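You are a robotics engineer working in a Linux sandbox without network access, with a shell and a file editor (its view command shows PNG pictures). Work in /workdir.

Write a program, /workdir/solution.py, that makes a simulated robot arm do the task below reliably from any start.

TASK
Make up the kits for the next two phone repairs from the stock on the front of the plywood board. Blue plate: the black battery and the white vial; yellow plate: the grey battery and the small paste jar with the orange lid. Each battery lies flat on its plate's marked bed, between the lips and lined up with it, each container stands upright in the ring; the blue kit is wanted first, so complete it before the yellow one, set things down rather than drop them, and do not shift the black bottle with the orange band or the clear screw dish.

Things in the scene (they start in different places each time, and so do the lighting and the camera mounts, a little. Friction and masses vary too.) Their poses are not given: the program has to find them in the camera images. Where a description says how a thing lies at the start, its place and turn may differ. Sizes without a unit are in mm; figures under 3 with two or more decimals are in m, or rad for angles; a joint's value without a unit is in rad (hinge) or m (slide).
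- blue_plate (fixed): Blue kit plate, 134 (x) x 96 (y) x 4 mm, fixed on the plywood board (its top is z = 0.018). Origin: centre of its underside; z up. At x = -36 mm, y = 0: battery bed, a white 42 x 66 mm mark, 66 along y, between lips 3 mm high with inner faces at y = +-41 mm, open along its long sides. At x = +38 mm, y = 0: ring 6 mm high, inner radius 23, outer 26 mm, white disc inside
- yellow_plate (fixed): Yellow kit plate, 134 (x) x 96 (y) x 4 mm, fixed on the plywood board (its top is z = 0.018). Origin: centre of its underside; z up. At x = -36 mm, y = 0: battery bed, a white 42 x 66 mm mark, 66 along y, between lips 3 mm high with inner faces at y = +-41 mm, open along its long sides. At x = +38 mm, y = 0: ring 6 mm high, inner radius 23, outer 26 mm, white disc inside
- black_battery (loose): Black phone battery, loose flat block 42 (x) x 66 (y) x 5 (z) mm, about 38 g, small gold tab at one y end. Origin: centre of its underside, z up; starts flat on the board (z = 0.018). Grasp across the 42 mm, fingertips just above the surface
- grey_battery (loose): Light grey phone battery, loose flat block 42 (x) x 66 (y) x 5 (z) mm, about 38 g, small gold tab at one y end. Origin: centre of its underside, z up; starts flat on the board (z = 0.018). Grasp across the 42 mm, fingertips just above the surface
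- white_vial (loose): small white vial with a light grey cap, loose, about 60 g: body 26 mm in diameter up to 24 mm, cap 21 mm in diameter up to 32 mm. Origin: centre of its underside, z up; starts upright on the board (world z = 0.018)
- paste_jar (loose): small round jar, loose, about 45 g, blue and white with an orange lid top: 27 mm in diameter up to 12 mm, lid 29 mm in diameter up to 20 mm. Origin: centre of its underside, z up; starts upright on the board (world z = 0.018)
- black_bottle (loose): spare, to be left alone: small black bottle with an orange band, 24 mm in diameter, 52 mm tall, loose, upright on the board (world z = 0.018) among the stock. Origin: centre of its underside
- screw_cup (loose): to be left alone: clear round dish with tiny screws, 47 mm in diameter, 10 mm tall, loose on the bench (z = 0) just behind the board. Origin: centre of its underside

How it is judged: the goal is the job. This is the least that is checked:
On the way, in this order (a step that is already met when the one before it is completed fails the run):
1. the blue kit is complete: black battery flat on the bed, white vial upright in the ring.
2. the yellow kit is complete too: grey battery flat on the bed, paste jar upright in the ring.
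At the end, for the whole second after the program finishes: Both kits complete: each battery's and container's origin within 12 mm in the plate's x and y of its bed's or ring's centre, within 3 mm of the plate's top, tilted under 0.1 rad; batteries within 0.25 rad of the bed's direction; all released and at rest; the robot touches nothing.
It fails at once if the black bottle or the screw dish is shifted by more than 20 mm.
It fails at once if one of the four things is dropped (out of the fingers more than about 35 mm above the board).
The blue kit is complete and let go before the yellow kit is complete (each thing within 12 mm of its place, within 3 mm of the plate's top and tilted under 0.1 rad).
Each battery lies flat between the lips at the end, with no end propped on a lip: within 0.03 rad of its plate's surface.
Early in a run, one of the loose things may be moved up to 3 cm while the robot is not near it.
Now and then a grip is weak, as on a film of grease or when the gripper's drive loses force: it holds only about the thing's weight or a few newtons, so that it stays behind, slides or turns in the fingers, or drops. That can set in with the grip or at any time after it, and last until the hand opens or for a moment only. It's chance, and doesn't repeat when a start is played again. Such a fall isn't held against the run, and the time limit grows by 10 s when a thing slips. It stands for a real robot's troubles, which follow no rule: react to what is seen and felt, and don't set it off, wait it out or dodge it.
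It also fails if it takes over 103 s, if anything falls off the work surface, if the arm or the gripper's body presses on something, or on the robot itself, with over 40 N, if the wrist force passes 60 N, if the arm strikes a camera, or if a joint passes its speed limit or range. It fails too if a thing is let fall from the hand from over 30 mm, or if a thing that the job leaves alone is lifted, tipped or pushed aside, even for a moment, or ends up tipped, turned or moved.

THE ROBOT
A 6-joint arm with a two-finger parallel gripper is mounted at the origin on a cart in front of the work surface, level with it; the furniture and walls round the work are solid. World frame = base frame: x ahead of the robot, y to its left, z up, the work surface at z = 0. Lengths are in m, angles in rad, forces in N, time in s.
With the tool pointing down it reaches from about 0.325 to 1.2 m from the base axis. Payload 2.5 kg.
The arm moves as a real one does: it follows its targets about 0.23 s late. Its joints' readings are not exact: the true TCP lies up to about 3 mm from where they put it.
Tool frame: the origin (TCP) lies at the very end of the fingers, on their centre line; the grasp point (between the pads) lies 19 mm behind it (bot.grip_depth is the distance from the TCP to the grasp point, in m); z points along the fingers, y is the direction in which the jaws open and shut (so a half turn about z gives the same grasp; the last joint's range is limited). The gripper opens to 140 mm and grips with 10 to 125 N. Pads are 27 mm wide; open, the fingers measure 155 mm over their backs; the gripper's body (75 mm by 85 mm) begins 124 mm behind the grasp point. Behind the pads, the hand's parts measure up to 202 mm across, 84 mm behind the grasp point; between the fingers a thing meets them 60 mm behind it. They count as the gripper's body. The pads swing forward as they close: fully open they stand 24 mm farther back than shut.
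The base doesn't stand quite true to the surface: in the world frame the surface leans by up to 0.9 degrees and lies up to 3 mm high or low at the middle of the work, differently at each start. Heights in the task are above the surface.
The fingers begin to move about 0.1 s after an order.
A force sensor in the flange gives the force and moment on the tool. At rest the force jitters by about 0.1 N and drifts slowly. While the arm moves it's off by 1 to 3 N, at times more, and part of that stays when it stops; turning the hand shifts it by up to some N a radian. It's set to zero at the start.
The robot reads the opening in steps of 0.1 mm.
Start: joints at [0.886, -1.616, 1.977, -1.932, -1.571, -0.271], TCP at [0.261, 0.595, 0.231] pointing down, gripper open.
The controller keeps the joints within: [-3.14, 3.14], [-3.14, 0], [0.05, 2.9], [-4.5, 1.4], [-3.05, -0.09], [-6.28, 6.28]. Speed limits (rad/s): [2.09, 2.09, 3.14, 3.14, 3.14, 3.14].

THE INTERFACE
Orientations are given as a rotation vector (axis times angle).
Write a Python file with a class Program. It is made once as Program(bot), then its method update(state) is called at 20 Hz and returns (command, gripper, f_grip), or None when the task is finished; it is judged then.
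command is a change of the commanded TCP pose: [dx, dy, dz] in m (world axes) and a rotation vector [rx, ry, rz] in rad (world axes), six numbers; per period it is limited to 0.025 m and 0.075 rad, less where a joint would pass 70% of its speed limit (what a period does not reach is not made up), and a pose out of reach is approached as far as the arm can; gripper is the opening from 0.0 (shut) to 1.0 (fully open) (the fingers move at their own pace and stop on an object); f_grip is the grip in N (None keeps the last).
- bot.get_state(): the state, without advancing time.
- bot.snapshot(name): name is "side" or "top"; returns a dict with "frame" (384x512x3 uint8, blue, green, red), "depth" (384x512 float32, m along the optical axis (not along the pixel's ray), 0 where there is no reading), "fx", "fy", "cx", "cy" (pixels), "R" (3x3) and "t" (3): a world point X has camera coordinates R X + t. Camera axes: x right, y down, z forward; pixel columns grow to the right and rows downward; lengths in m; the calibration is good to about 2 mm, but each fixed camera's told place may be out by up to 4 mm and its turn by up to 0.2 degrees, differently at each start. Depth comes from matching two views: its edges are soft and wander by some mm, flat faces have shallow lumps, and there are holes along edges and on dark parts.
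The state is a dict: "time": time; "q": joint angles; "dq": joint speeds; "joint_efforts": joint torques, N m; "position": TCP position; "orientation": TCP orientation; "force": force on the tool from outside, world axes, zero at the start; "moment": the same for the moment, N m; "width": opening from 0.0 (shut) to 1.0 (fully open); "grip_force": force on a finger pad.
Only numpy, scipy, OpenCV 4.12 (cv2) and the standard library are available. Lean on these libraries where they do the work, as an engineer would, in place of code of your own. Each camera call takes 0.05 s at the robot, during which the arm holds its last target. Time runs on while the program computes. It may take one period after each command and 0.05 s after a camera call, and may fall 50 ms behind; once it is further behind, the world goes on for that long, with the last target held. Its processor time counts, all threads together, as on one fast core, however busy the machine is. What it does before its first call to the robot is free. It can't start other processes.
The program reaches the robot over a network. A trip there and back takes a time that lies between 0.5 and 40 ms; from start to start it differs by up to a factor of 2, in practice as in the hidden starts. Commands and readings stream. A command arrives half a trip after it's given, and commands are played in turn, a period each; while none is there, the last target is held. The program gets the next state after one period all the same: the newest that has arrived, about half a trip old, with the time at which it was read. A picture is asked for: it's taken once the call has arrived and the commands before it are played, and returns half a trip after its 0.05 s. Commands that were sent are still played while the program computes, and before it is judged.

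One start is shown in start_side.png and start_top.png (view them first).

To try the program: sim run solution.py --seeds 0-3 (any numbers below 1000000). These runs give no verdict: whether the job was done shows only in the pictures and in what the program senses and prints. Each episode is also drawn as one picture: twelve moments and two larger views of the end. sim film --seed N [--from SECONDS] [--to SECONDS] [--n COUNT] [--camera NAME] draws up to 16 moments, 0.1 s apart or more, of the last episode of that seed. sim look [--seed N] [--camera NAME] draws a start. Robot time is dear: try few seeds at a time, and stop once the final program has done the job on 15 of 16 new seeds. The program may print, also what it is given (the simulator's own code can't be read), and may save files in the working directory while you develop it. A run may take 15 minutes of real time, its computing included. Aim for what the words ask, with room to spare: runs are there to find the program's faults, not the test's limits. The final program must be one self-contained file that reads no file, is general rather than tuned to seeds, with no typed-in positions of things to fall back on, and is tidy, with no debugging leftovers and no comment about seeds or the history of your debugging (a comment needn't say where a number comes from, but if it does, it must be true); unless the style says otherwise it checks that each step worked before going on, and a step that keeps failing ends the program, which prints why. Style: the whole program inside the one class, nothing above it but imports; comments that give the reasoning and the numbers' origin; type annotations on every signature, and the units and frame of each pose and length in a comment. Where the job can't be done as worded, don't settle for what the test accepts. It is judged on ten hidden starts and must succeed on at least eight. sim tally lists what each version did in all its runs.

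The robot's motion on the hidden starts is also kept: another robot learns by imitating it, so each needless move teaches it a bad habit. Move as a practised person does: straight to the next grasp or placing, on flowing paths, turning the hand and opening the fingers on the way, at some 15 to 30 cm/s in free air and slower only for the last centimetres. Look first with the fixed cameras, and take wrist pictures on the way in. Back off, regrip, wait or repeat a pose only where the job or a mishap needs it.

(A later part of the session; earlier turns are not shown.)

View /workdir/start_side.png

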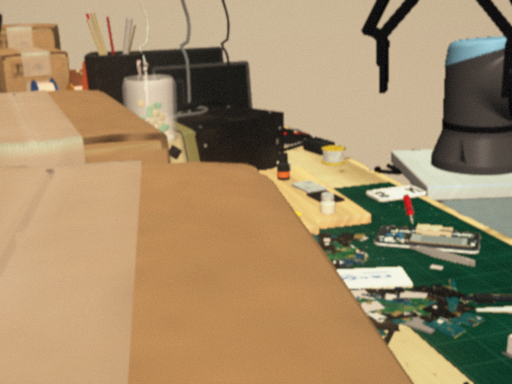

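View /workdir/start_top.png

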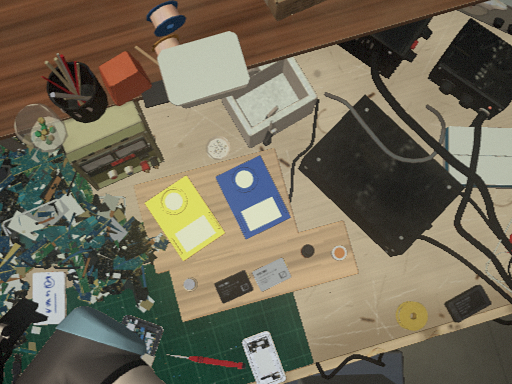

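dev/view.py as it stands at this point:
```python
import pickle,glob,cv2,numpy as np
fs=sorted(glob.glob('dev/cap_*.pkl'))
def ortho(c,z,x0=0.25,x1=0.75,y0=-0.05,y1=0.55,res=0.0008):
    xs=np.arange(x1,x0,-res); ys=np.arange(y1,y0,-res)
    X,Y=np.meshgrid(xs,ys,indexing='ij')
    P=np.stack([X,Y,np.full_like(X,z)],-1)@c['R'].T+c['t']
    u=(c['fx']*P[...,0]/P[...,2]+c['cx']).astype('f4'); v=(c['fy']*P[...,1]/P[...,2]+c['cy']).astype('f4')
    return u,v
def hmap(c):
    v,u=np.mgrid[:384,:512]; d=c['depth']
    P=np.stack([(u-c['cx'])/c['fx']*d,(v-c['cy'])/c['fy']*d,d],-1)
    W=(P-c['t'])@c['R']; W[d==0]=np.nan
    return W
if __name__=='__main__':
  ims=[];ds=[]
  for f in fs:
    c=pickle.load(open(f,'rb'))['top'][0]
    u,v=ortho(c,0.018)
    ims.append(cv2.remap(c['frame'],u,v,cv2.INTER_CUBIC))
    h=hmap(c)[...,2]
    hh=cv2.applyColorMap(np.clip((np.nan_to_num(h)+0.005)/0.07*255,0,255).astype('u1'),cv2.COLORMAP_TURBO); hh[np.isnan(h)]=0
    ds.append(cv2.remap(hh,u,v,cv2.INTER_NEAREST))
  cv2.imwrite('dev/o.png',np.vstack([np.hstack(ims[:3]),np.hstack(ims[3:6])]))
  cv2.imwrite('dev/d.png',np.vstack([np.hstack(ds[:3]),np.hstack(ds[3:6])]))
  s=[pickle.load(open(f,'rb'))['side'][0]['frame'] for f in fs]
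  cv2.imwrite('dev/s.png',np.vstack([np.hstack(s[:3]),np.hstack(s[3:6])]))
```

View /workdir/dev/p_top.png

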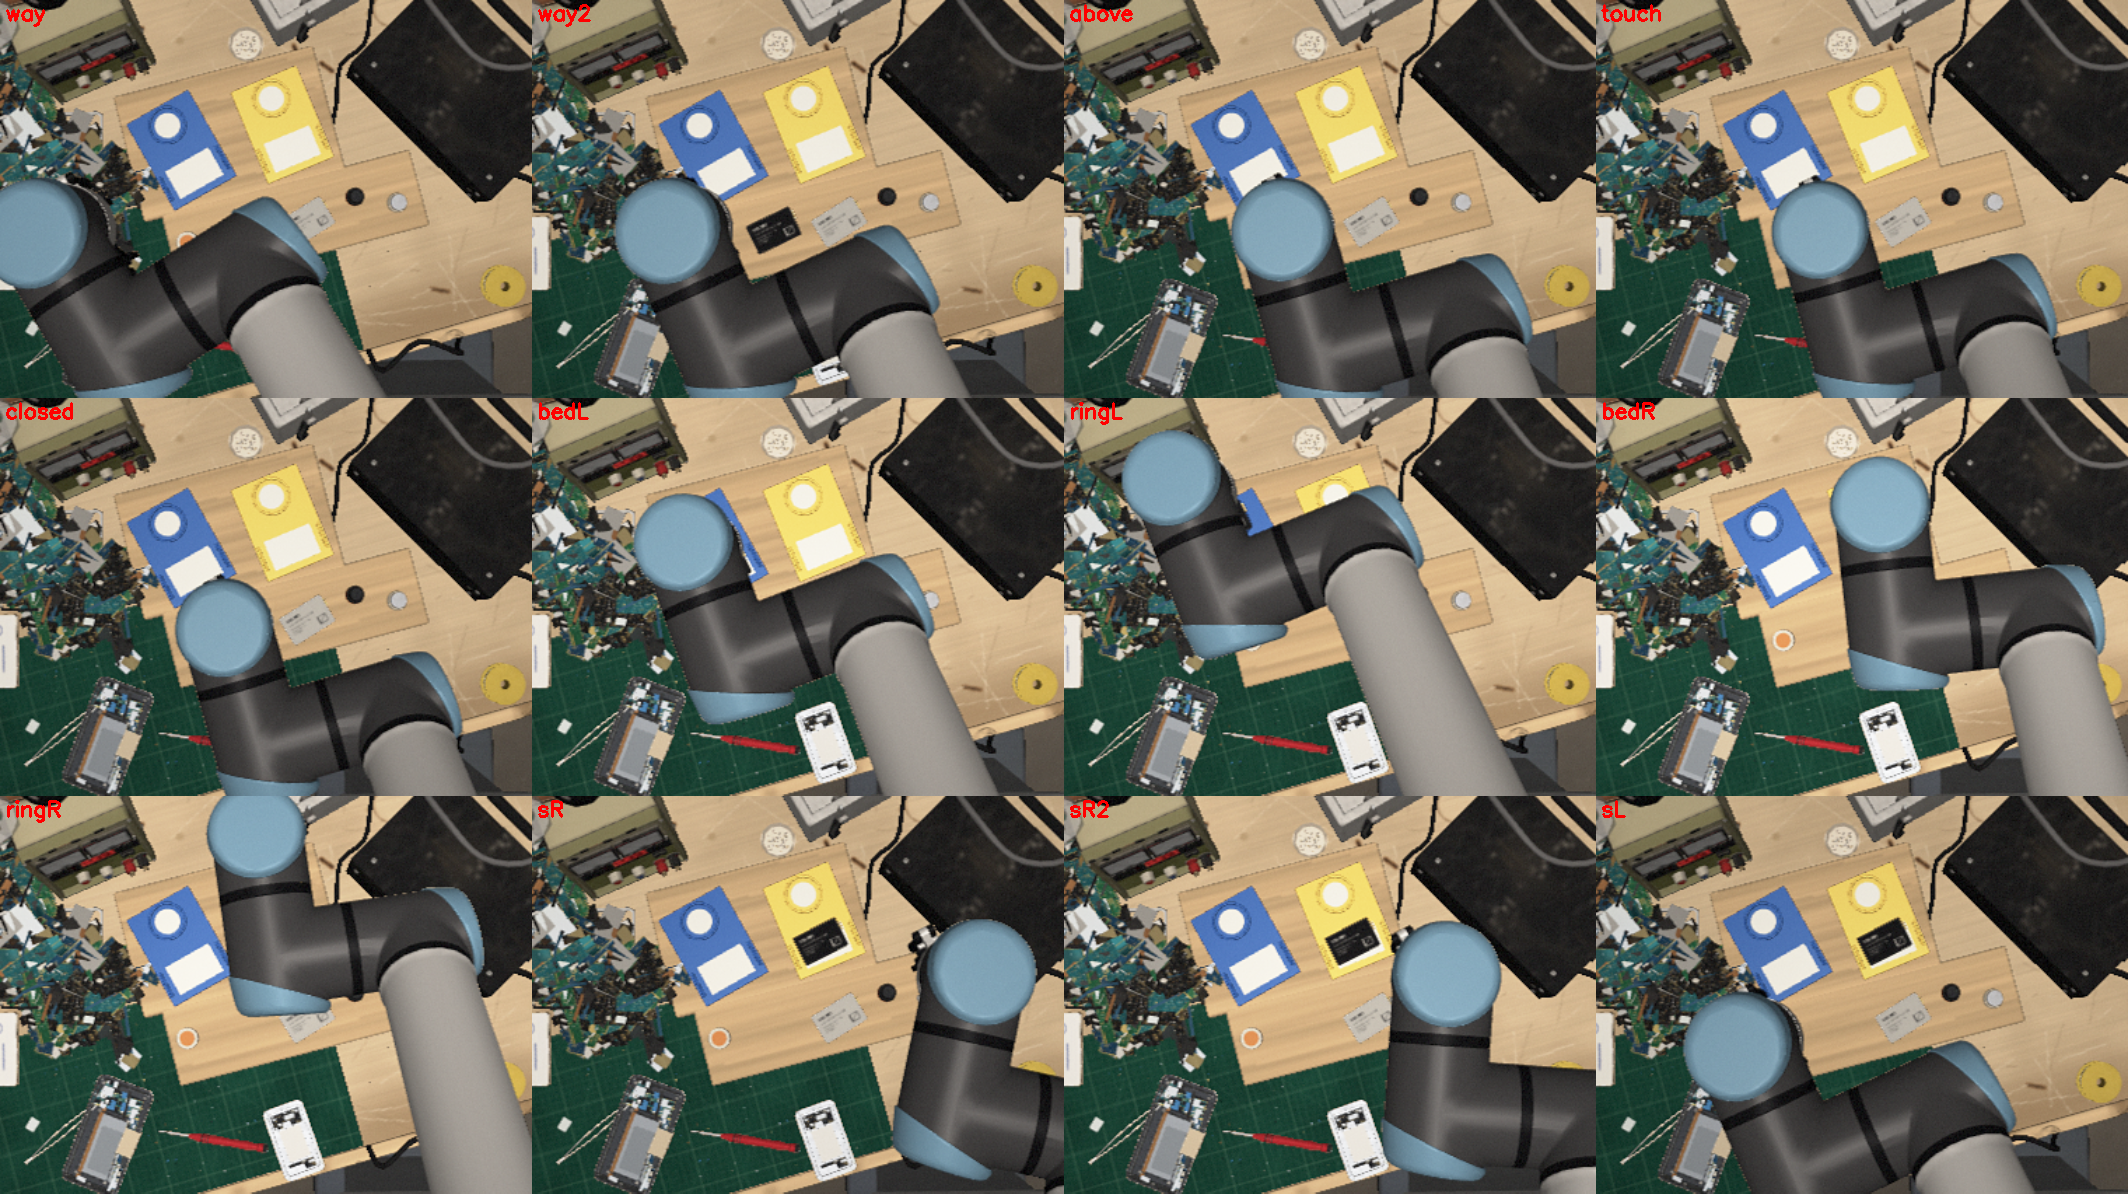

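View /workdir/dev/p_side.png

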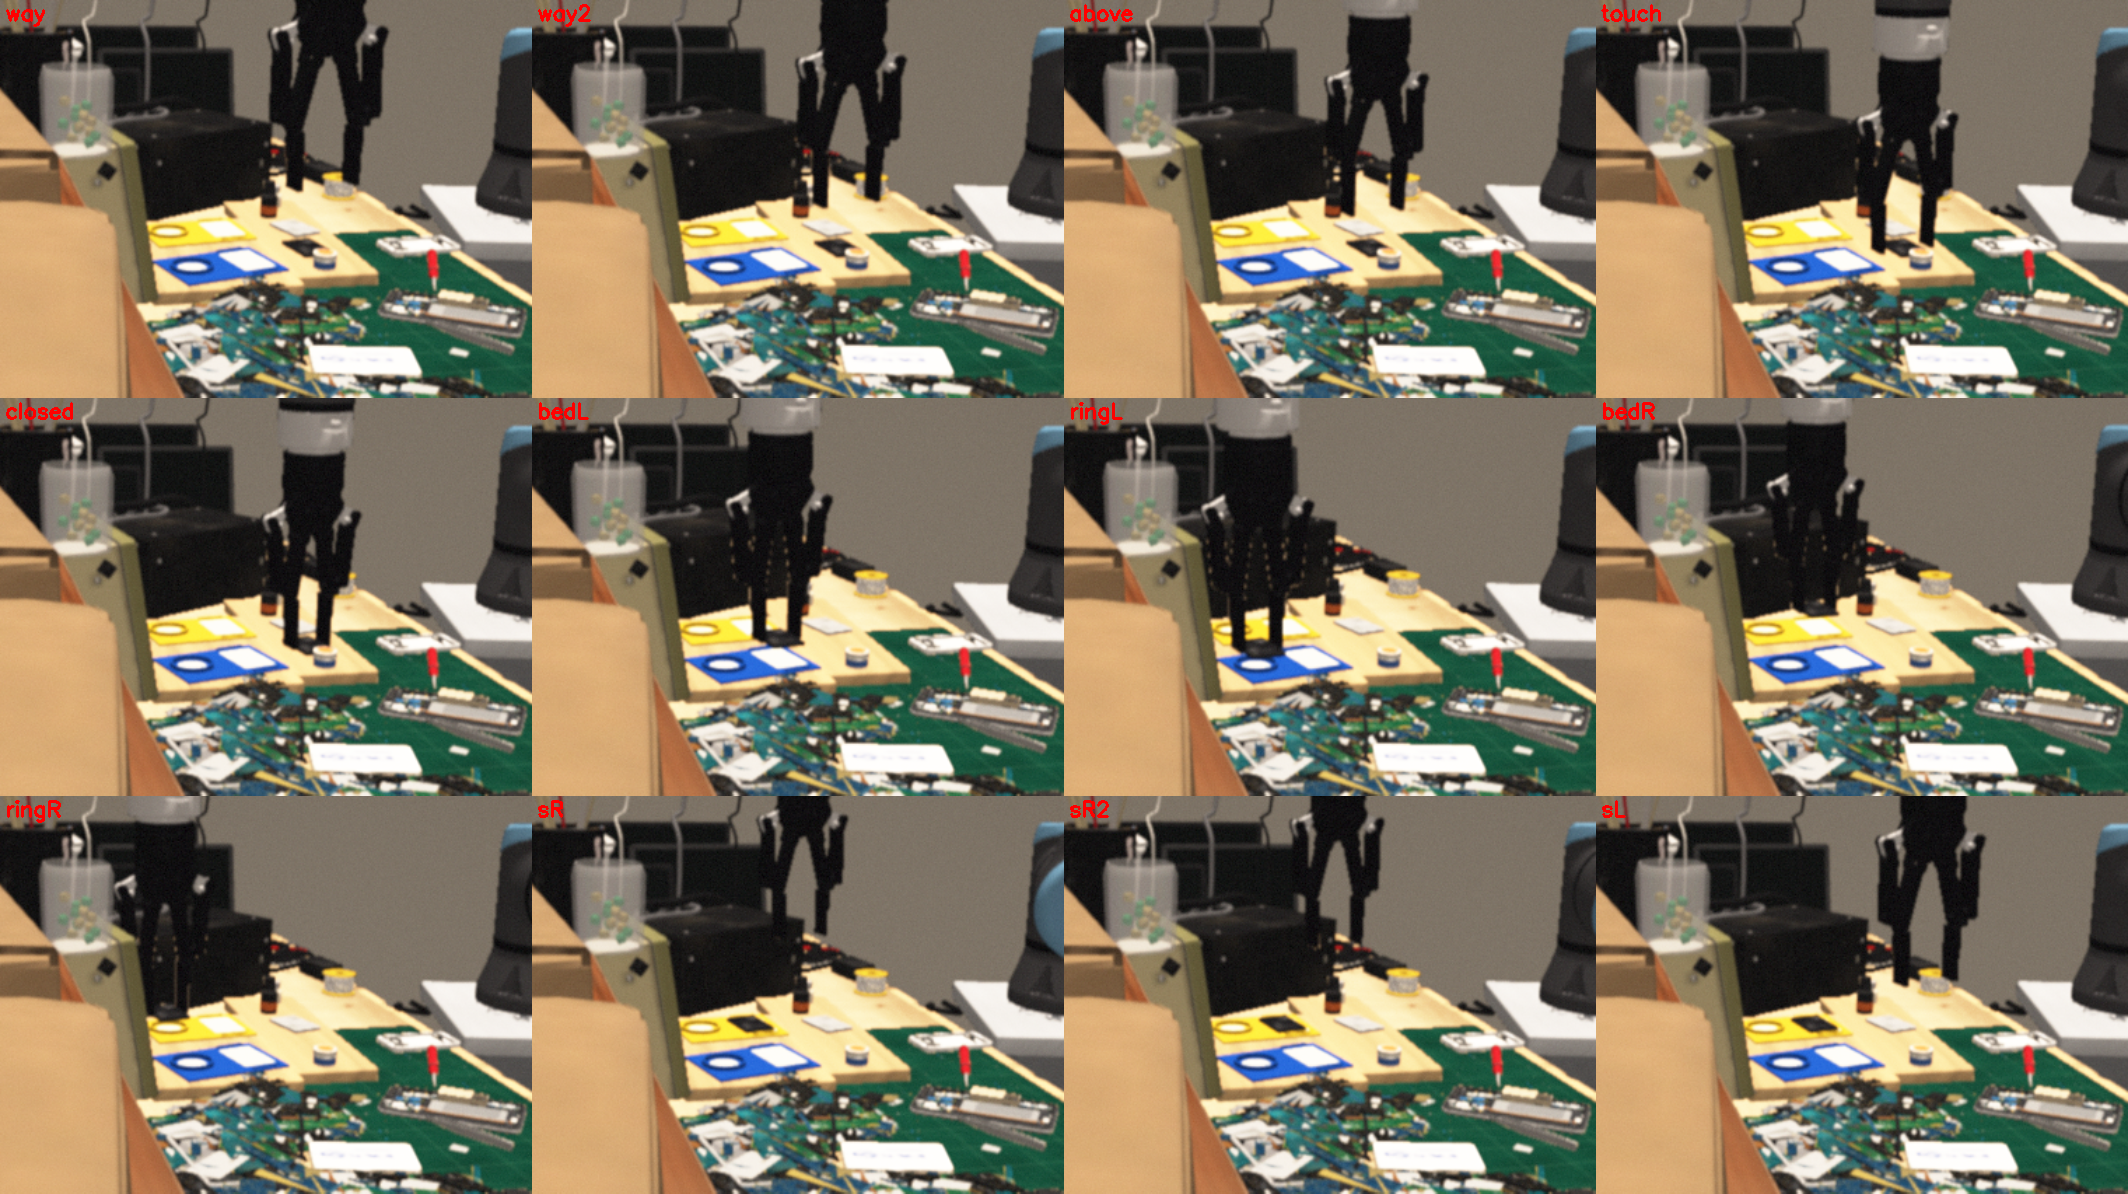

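```bash
cd /workdir; cat > dev/idle.py <<'E'
import numpy as np, pickle, cv2
class Program:
    def __init__(s,bot):
        s.bot=bot; s.a=bot.snapshot('top'); s.sa=bot.snapshot('side'); s.prev=s.a; s.n=0; s.ev=False
    def update(s,st):
        s.n+=1
        if s.n%4==0:
            b=s.bot.snapshot('top')
            d=cv2.blur(cv2.absdiff(b['frame'],s.prev['frame']).max(2),(3,3))[120:330,130:380]>25
            if d.sum()>10: print('change',st['time'],d.sum(),np.argwhere(d).mean(0)); s.ev=True
            s.prev=b
        if st['time']>12:
            pickle.dump({'top':[s.a,s.prev],'side':[s.sa,s.bot.snapshot('side')]},open('/workdir/dev/cap_i%d_%d.pkl'%(s.ev,abs(s.a['t'][0])*1e6),'wb')); return None
        return np.zeros(6),1.,None
E
sim run dev/idle.py --seeds 10-17 | grep -v -e peaks -e drawn
cat > dev/v4.py <<'E'
import pickle,numpy as np,cv2
np.set_printoptions(linewidth=250,precision=2,suppress=True)
log,pics=pickle.load(open('dev/probe.pkl','rb'))
print('tour max force',np.abs([l[1]['force'] for l in log if l[0]=='tour']).max(0))
for nm,st,c,_ in pics[1:]:
    f=c['frame'].astype('f4'); m=((f[...,0]>1.2*f[...,2])&(f[...,1]>1.12*f[...,2])&(f[...,0]<1.35*f[...,1])&(f[...,1]>90)).astype('u1')
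    p=st['position']; X=c['R']@(p+[0,0,.41])+c['t']; u=c['fx']*X[0]/X[2]+c['cx']; v=c['fy']*X[1]/X[2]+c['cy']
    m=cv2.morphologyEx(m,cv2.MORPH_OPEN,np.ones((5,5)))
    n,l,s,cen=cv2.connectedComponentsWithStats(m); k=l[int(v),int(u)]
    C=-c['R'].T@c['t']; d=np.array([(cen[k][0]-c['cx'])/c['fx'],(cen[k][1]-c['cy'])/c['fy'],1])@c['R']
    dep=np.median(c['depth'][(l==k)&(c['depth']>0)]); h=(C+d*dep)[2]-p[2]
    print(nm,p*1e3,s[k],'h %.3f r %.1f'%(h,np.sqrt(s[k,4]/np.pi)*dep/c['fx']*1e3),f[l==k].mean(0),*[((C+d*(p[2]+H-C[2])/d[2])-p)[:2]*1e3 for H in (h-.02,h-.01,h)])
E
python3 dev/v4.py
```

```text
seed 10: ran (13.37 s)
seed 11: ran (13.37 s)
seed 12: ran (13.4 s)
seed 13: ran (13.36 s)
seed 14: ran (13.37 s)
seed 15: ran (13.39 s)
seed 16: ran (13.39 s)
seed 17: ran (13.4 s)
8 run
tour max force [3.51 2.55 3.97]
way [377.06 434.79 130.8 ] [  45  229   74   77 4490] h 0.416 r 43.2 [160.95 144.13 112.8 ] [-1.4   0.28] [-1.41 -2.32] [-1.43 -4.92]
way2 [378.08 355.79  91.18] [ 120  229   71   74 4164] h 0.417 r 43.6 [166.42 149.57 117.99] [-1.43 -1.01] [-1.45 -2.58] [-1.48 -4.16]
above [378.05 285.51  60.88] [ 180  229   70   72 3950] h 0.417 r 43.9 [172.35 155.31 123.18] [-1.36 -1.36] [-1.39 -2.11] [-1.42 -2.86]
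touch [378.73 283.69  11.74] [ 187  231   65   68 3539] h 0.417 r 43.8 [172.94 155.89 123.7 ] [-2.14 -1.9 ] [-2.17 -2.59] [-2.19 -3.28]
closed [378.33 283.53  15.91] [ 186  231   66   68 3580] h 0.417 r 43.9 [172.58 155.52 123.4 ] [-1.68 -1.74] [-1.71 -2.43] [-1.73 -3.12]
bedL [458.01 348.28  45.06] [ 133  169   67   69 3692] h 0.417 r 43.5 [177.59 159.34 125.24] [-0.77 -1.  ] [-1.67 -2.41] [-2.56 -3.83]
ringL [518.57 388.98  45.  ] [ 102  123   67   68 3607] h 0.416 r 43.3 [175.12 156.75 122.53] [-0.22 -0.61] [-1.77 -2.46] [-3.32 -4.32]
bedR [490.96 224.    45.08] [ 228  142   69   68 3717] h 0.417 r 43.7 [185.82 166.82 131.31] [-0.45 -1.71] [-1.7  -1.78] [-2.96 -1.85]
ringR [558.28 249.21  45.01] [ 209   92   68   66 3614] h 0.416 r 43.4 [178.22 159.57 124.84] [ 0.17 -1.55] [-1.82 -1.89] [-3.8  -2.24]
sR [420.96  81.67 110.06] [ 346  188   73   75 4370] h 0.418 r 43.7 [170.19 152.78 120.18] [-0.37 -2.67] [-0.91 -1.08] [-1.44  0.51]
sR2 [420.01 139.21 109.99] [ 297  190   75   75 4422] h 0.418 r 44.0 [178.24 160.3  126.69] [-0.53 -2.29] [-1.06 -1.38] [-1.58 -0.46]
sL [360.89 347.33 110.04] [ 123  242   73   76 4366] h 0.417 r 43.6 [165.04 148.46 117.27] [-1.47 -0.89] [-1.29 -2.41] [-1.12 -3.92]
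```

```bash
cd /workdir; cat > dev/v5.py <<'E'
import sys; sys.path.insert(0,'dev')
from view import *
ims=[]
for f in sorted(glob.glob('dev/cap_i*.pkl')):
    a,b=pickle.load(open(f,'rb'))['top']
    d=cv2.blur(cv2.absdiff(b['frame'],a['frame']).max(2),(3,3))>25
    print(f,d.sum())
    u,v=ortho(b,.018,.28,.66,.0,.5,.001); ims.append(cv2.remap(b['frame'],u,v,cv2.INTER_CUBIC))
cv2.imwrite('dev/o.png',np.vstack([np.hstack(ims[:4]),np.hstack(ims[4:8])]))
E
python3 dev/v5.py
```

View /workdir/dev/o.png

```text
dev/cap_i0_205691.pkl 0
dev/cap_i0_217925.pkl 0
dev/cap_i0_222763.pkl 0
dev/cap_i0_229015.pkl 0
dev/cap_i0_234585.pkl 0
dev/cap_i0_237730.pkl 0
dev/cap_i0_240523.pkl 0
dev/cap_i0_241513.pkl 0
```

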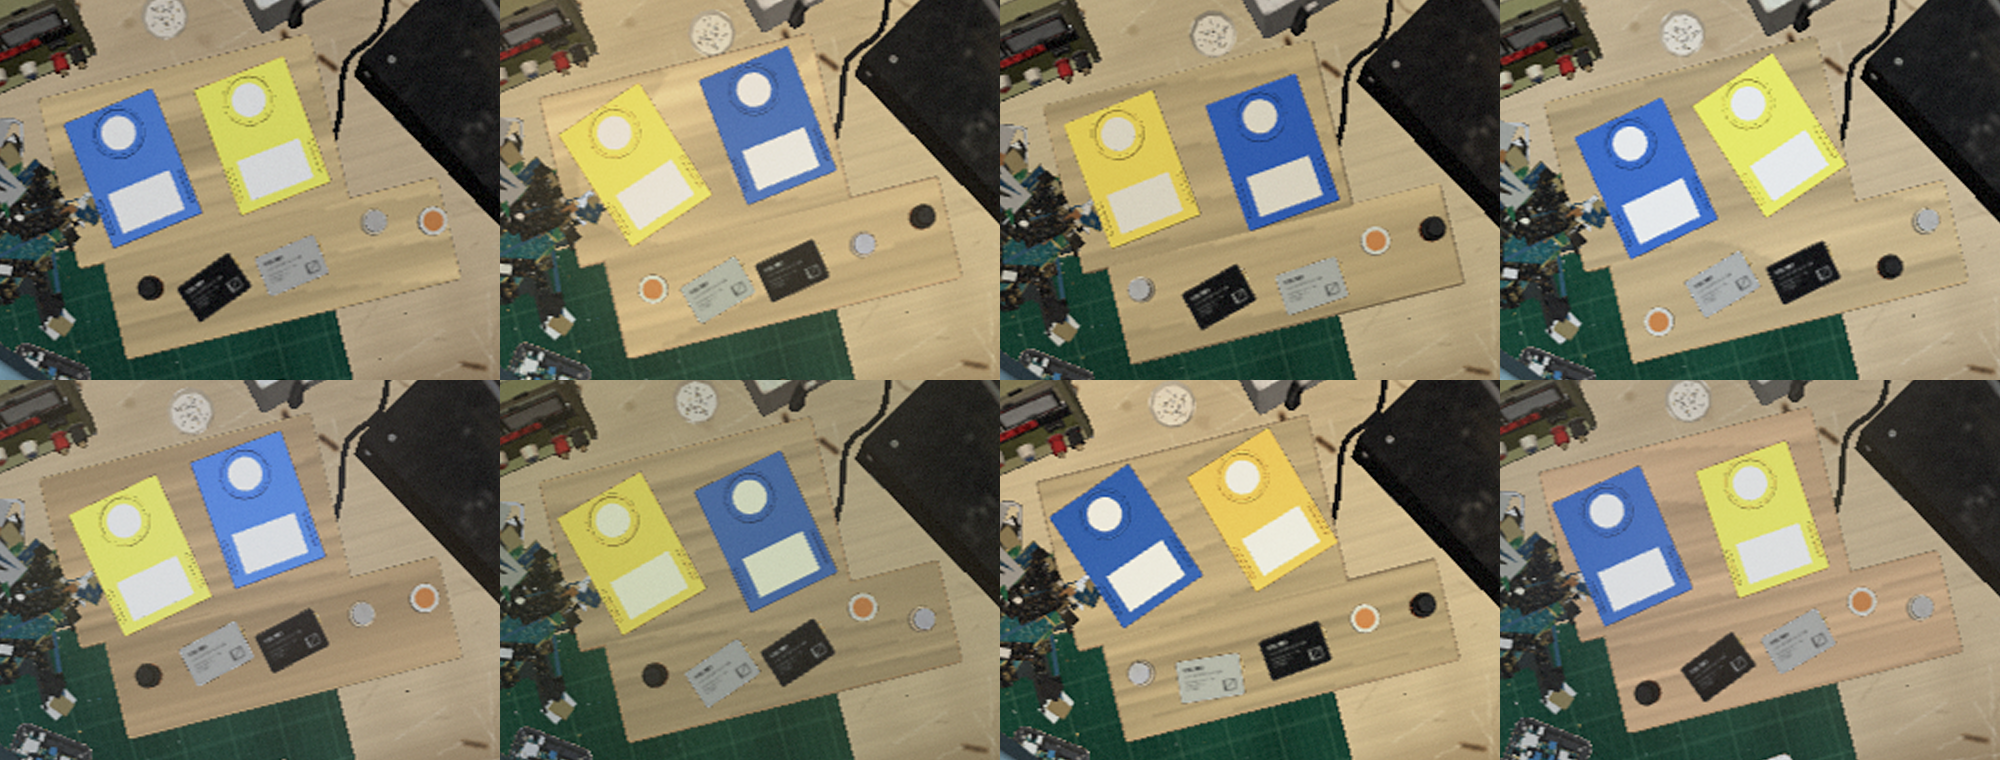

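```bash
cd /workdir; cat > dev/v6.py <<'E'
import sys; sys.path.insert(0,'dev')
from view import *
np.set_printoptions(linewidth=250,precision=2,suppress=True)
pts=[ # white, blue, yellow, wood, grey, black, cap, orange, bottle  (pixels in o.png)
[(147,202),(140,165),(262,135),(240,235),(300,280),(225,298),(375,221),(433,220),(150,288)],
[(781,158),(770,120),(630,160),(740,235),(725,302),(800,282),(863,243),(652,289),(922,216)],
[(1285,186),(1272,150),(1130,168),(1240,245),(1315,298),(1228,308),(1139,289),(1375,240),(1432,229)],
[(1661,211),(1645,178),(1768,137),(1750,235),(1728,294),(1812,284),(1926,220),(1659,321),(1890,266)],
[(270,543),(255,508),(140,555),(235,600),(222,666),(298,652),(362,613),(424,597),(148,675)],
[(782,566),(765,530),(630,555),(740,620),(730,684),(805,663),(923,618),(862,607),(655,675)],
[(1143,580),(1125,545),(1262,510),(1240,615),(1212,693),(1300,663),(1140,672),(1364,617),(1422,604)],
[(1636,579),(1620,543),(1762,517),(1730,610),(1804,653),(1724,679),(1921,607),(1861,601),(1647,692)]]
im=cv2.blur(cv2.imread('dev/o.png').astype('f4'),(5,5))
print('white blue yellow wood grey black cap orange bottle')
for p in pts:
    w=im[p[0][1],p[0][0]]; print(w.round(),*[im[y,x]/w for x,y in p[1:]])
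log,pics=pickle.load(open('dev/probe.pkl','rb'))
for p in pics: print(p[0],p[2]['frame'][40:90,290:380].mean((0,1)),p[3]['frame'][250:380,0:150].mean((0,1)))
o=cv2.imread('dev/o.png')
cv2.imwrite('dev/z.png',np.vstack([np.hstack([cv2.resize(o[p[k][1]-25:p[k][1]+25,p[k][0]-25:p[k][0]+25],None,fx=4,fy=4) for p in pts]) for k in (6,7)]))
E
python3 dev/v6.py
```

View /workdir/dev/z.png

```text
white blue yellow wood grey black cap orange bottle
[213. 212. 211.] [0.91 0.55 0.34] [0.45 1.   1.  ] [0.54 0.73 0.82] [0.71 0.72 0.72] [0.09 0.08 0.08] [0.71 0.72 0.73] [0.32 0.55 0.84] [0.17 0.17 0.17]
[218. 228. 232.] [0.82 0.51 0.35] [0.48 0.97 1.  ] [0.58 0.75 0.84] [0.74 0.79 0.76] [0.19 0.22 0.23] [0.84 0.79 0.78] [0.37 0.61 0.87] [0.23 0.25 0.26]
[190. 208. 215.] [0.9  0.44 0.23] [0.45 0.96 1.03] [0.58 0.72 0.79] [0.81 0.79 0.76] [0.12 0.09 0.1 ] [0.83 0.78 0.77] [0.38 0.61 0.88] [0.2  0.19 0.18]
[235. 233. 229.] [0.85 0.47 0.28] [0.46 1.   1.  ] [0.59 0.77 0.86] [0.75 0.76 0.75] [0.11 0.1  0.09] [0.74 0.75 0.75] [0.33 0.57 0.85] [0.19 0.18 0.18]
[223. 219. 216.] [0.98 0.63 0.43] [0.51 1.   1.  ] [0.52 0.66 0.76] [0.72 0.74 0.74] [0.19 0.22 0.23] [0.72 0.73 0.75] [0.35 0.57 0.84] [0.22 0.26 0.26]
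[183. 209. 203.] [0.85 0.5  0.36] [0.5  0.94 1.  ] [0.61 0.7  0.79] [0.8  0.74 0.74] [0.18 0.18 0.2 ] [0.85 0.73 0.74] [0.4  0.57 0.84] [0.24 0.25 0.26]
[220. 233. 236.] [0.79 0.43 0.24] [0.43 0.87 0.99] [0.56 0.72 0.81] [0.76 0.78 0.76] [0.11 0.1  0.1 ] [0.81 0.77 0.77] [0.36 0.6  0.88] [0.2  0.19 0.19]
[224. 221. 219.] [0.83 0.51 0.34] [0.48 1.   1.  ] [0.53 0.67 0.79] [0.73 0.74 0.74] [0.16 0.18 0.2 ] [0.72 0.73 0.74] [0.36 0.58 0.85] [0.2  0.21 0.22]
start [123.54 147.95 166.1 ] [117.3  171.56 218.4 ]
way [126.26 151.18 169.64] [117.36 171.62 218.45]
way2 [126.15 151.04 169.53] [117.37 171.64 218.47]
above [128.46 153.77 172.56] [117.36 171.61 218.47]
touch [128.3  153.6  172.33] [117.44 171.72 218.57]
closed [128.27 153.56 172.3 ] [117.47 171.77 218.61]
bedL [136.37 163.11 182.86] [117.44 171.71 218.57]
ringL [137.46 164.36 184.26] [117.53 171.85 218.68]
bedR [142.73 170.59 190.48] [117.38 171.63 218.46]
ringR [139.35 166.63 186.65] [117.31 171.58 218.42]
sR [130.5  156.2  175.28] [117.43 171.69 218.55]
sR2 [135.23 161.75 181.41] [117.44 171.73 218.58]
sL [124.44 149.05 167.29] [117.45 171.73 218.6 ]
```

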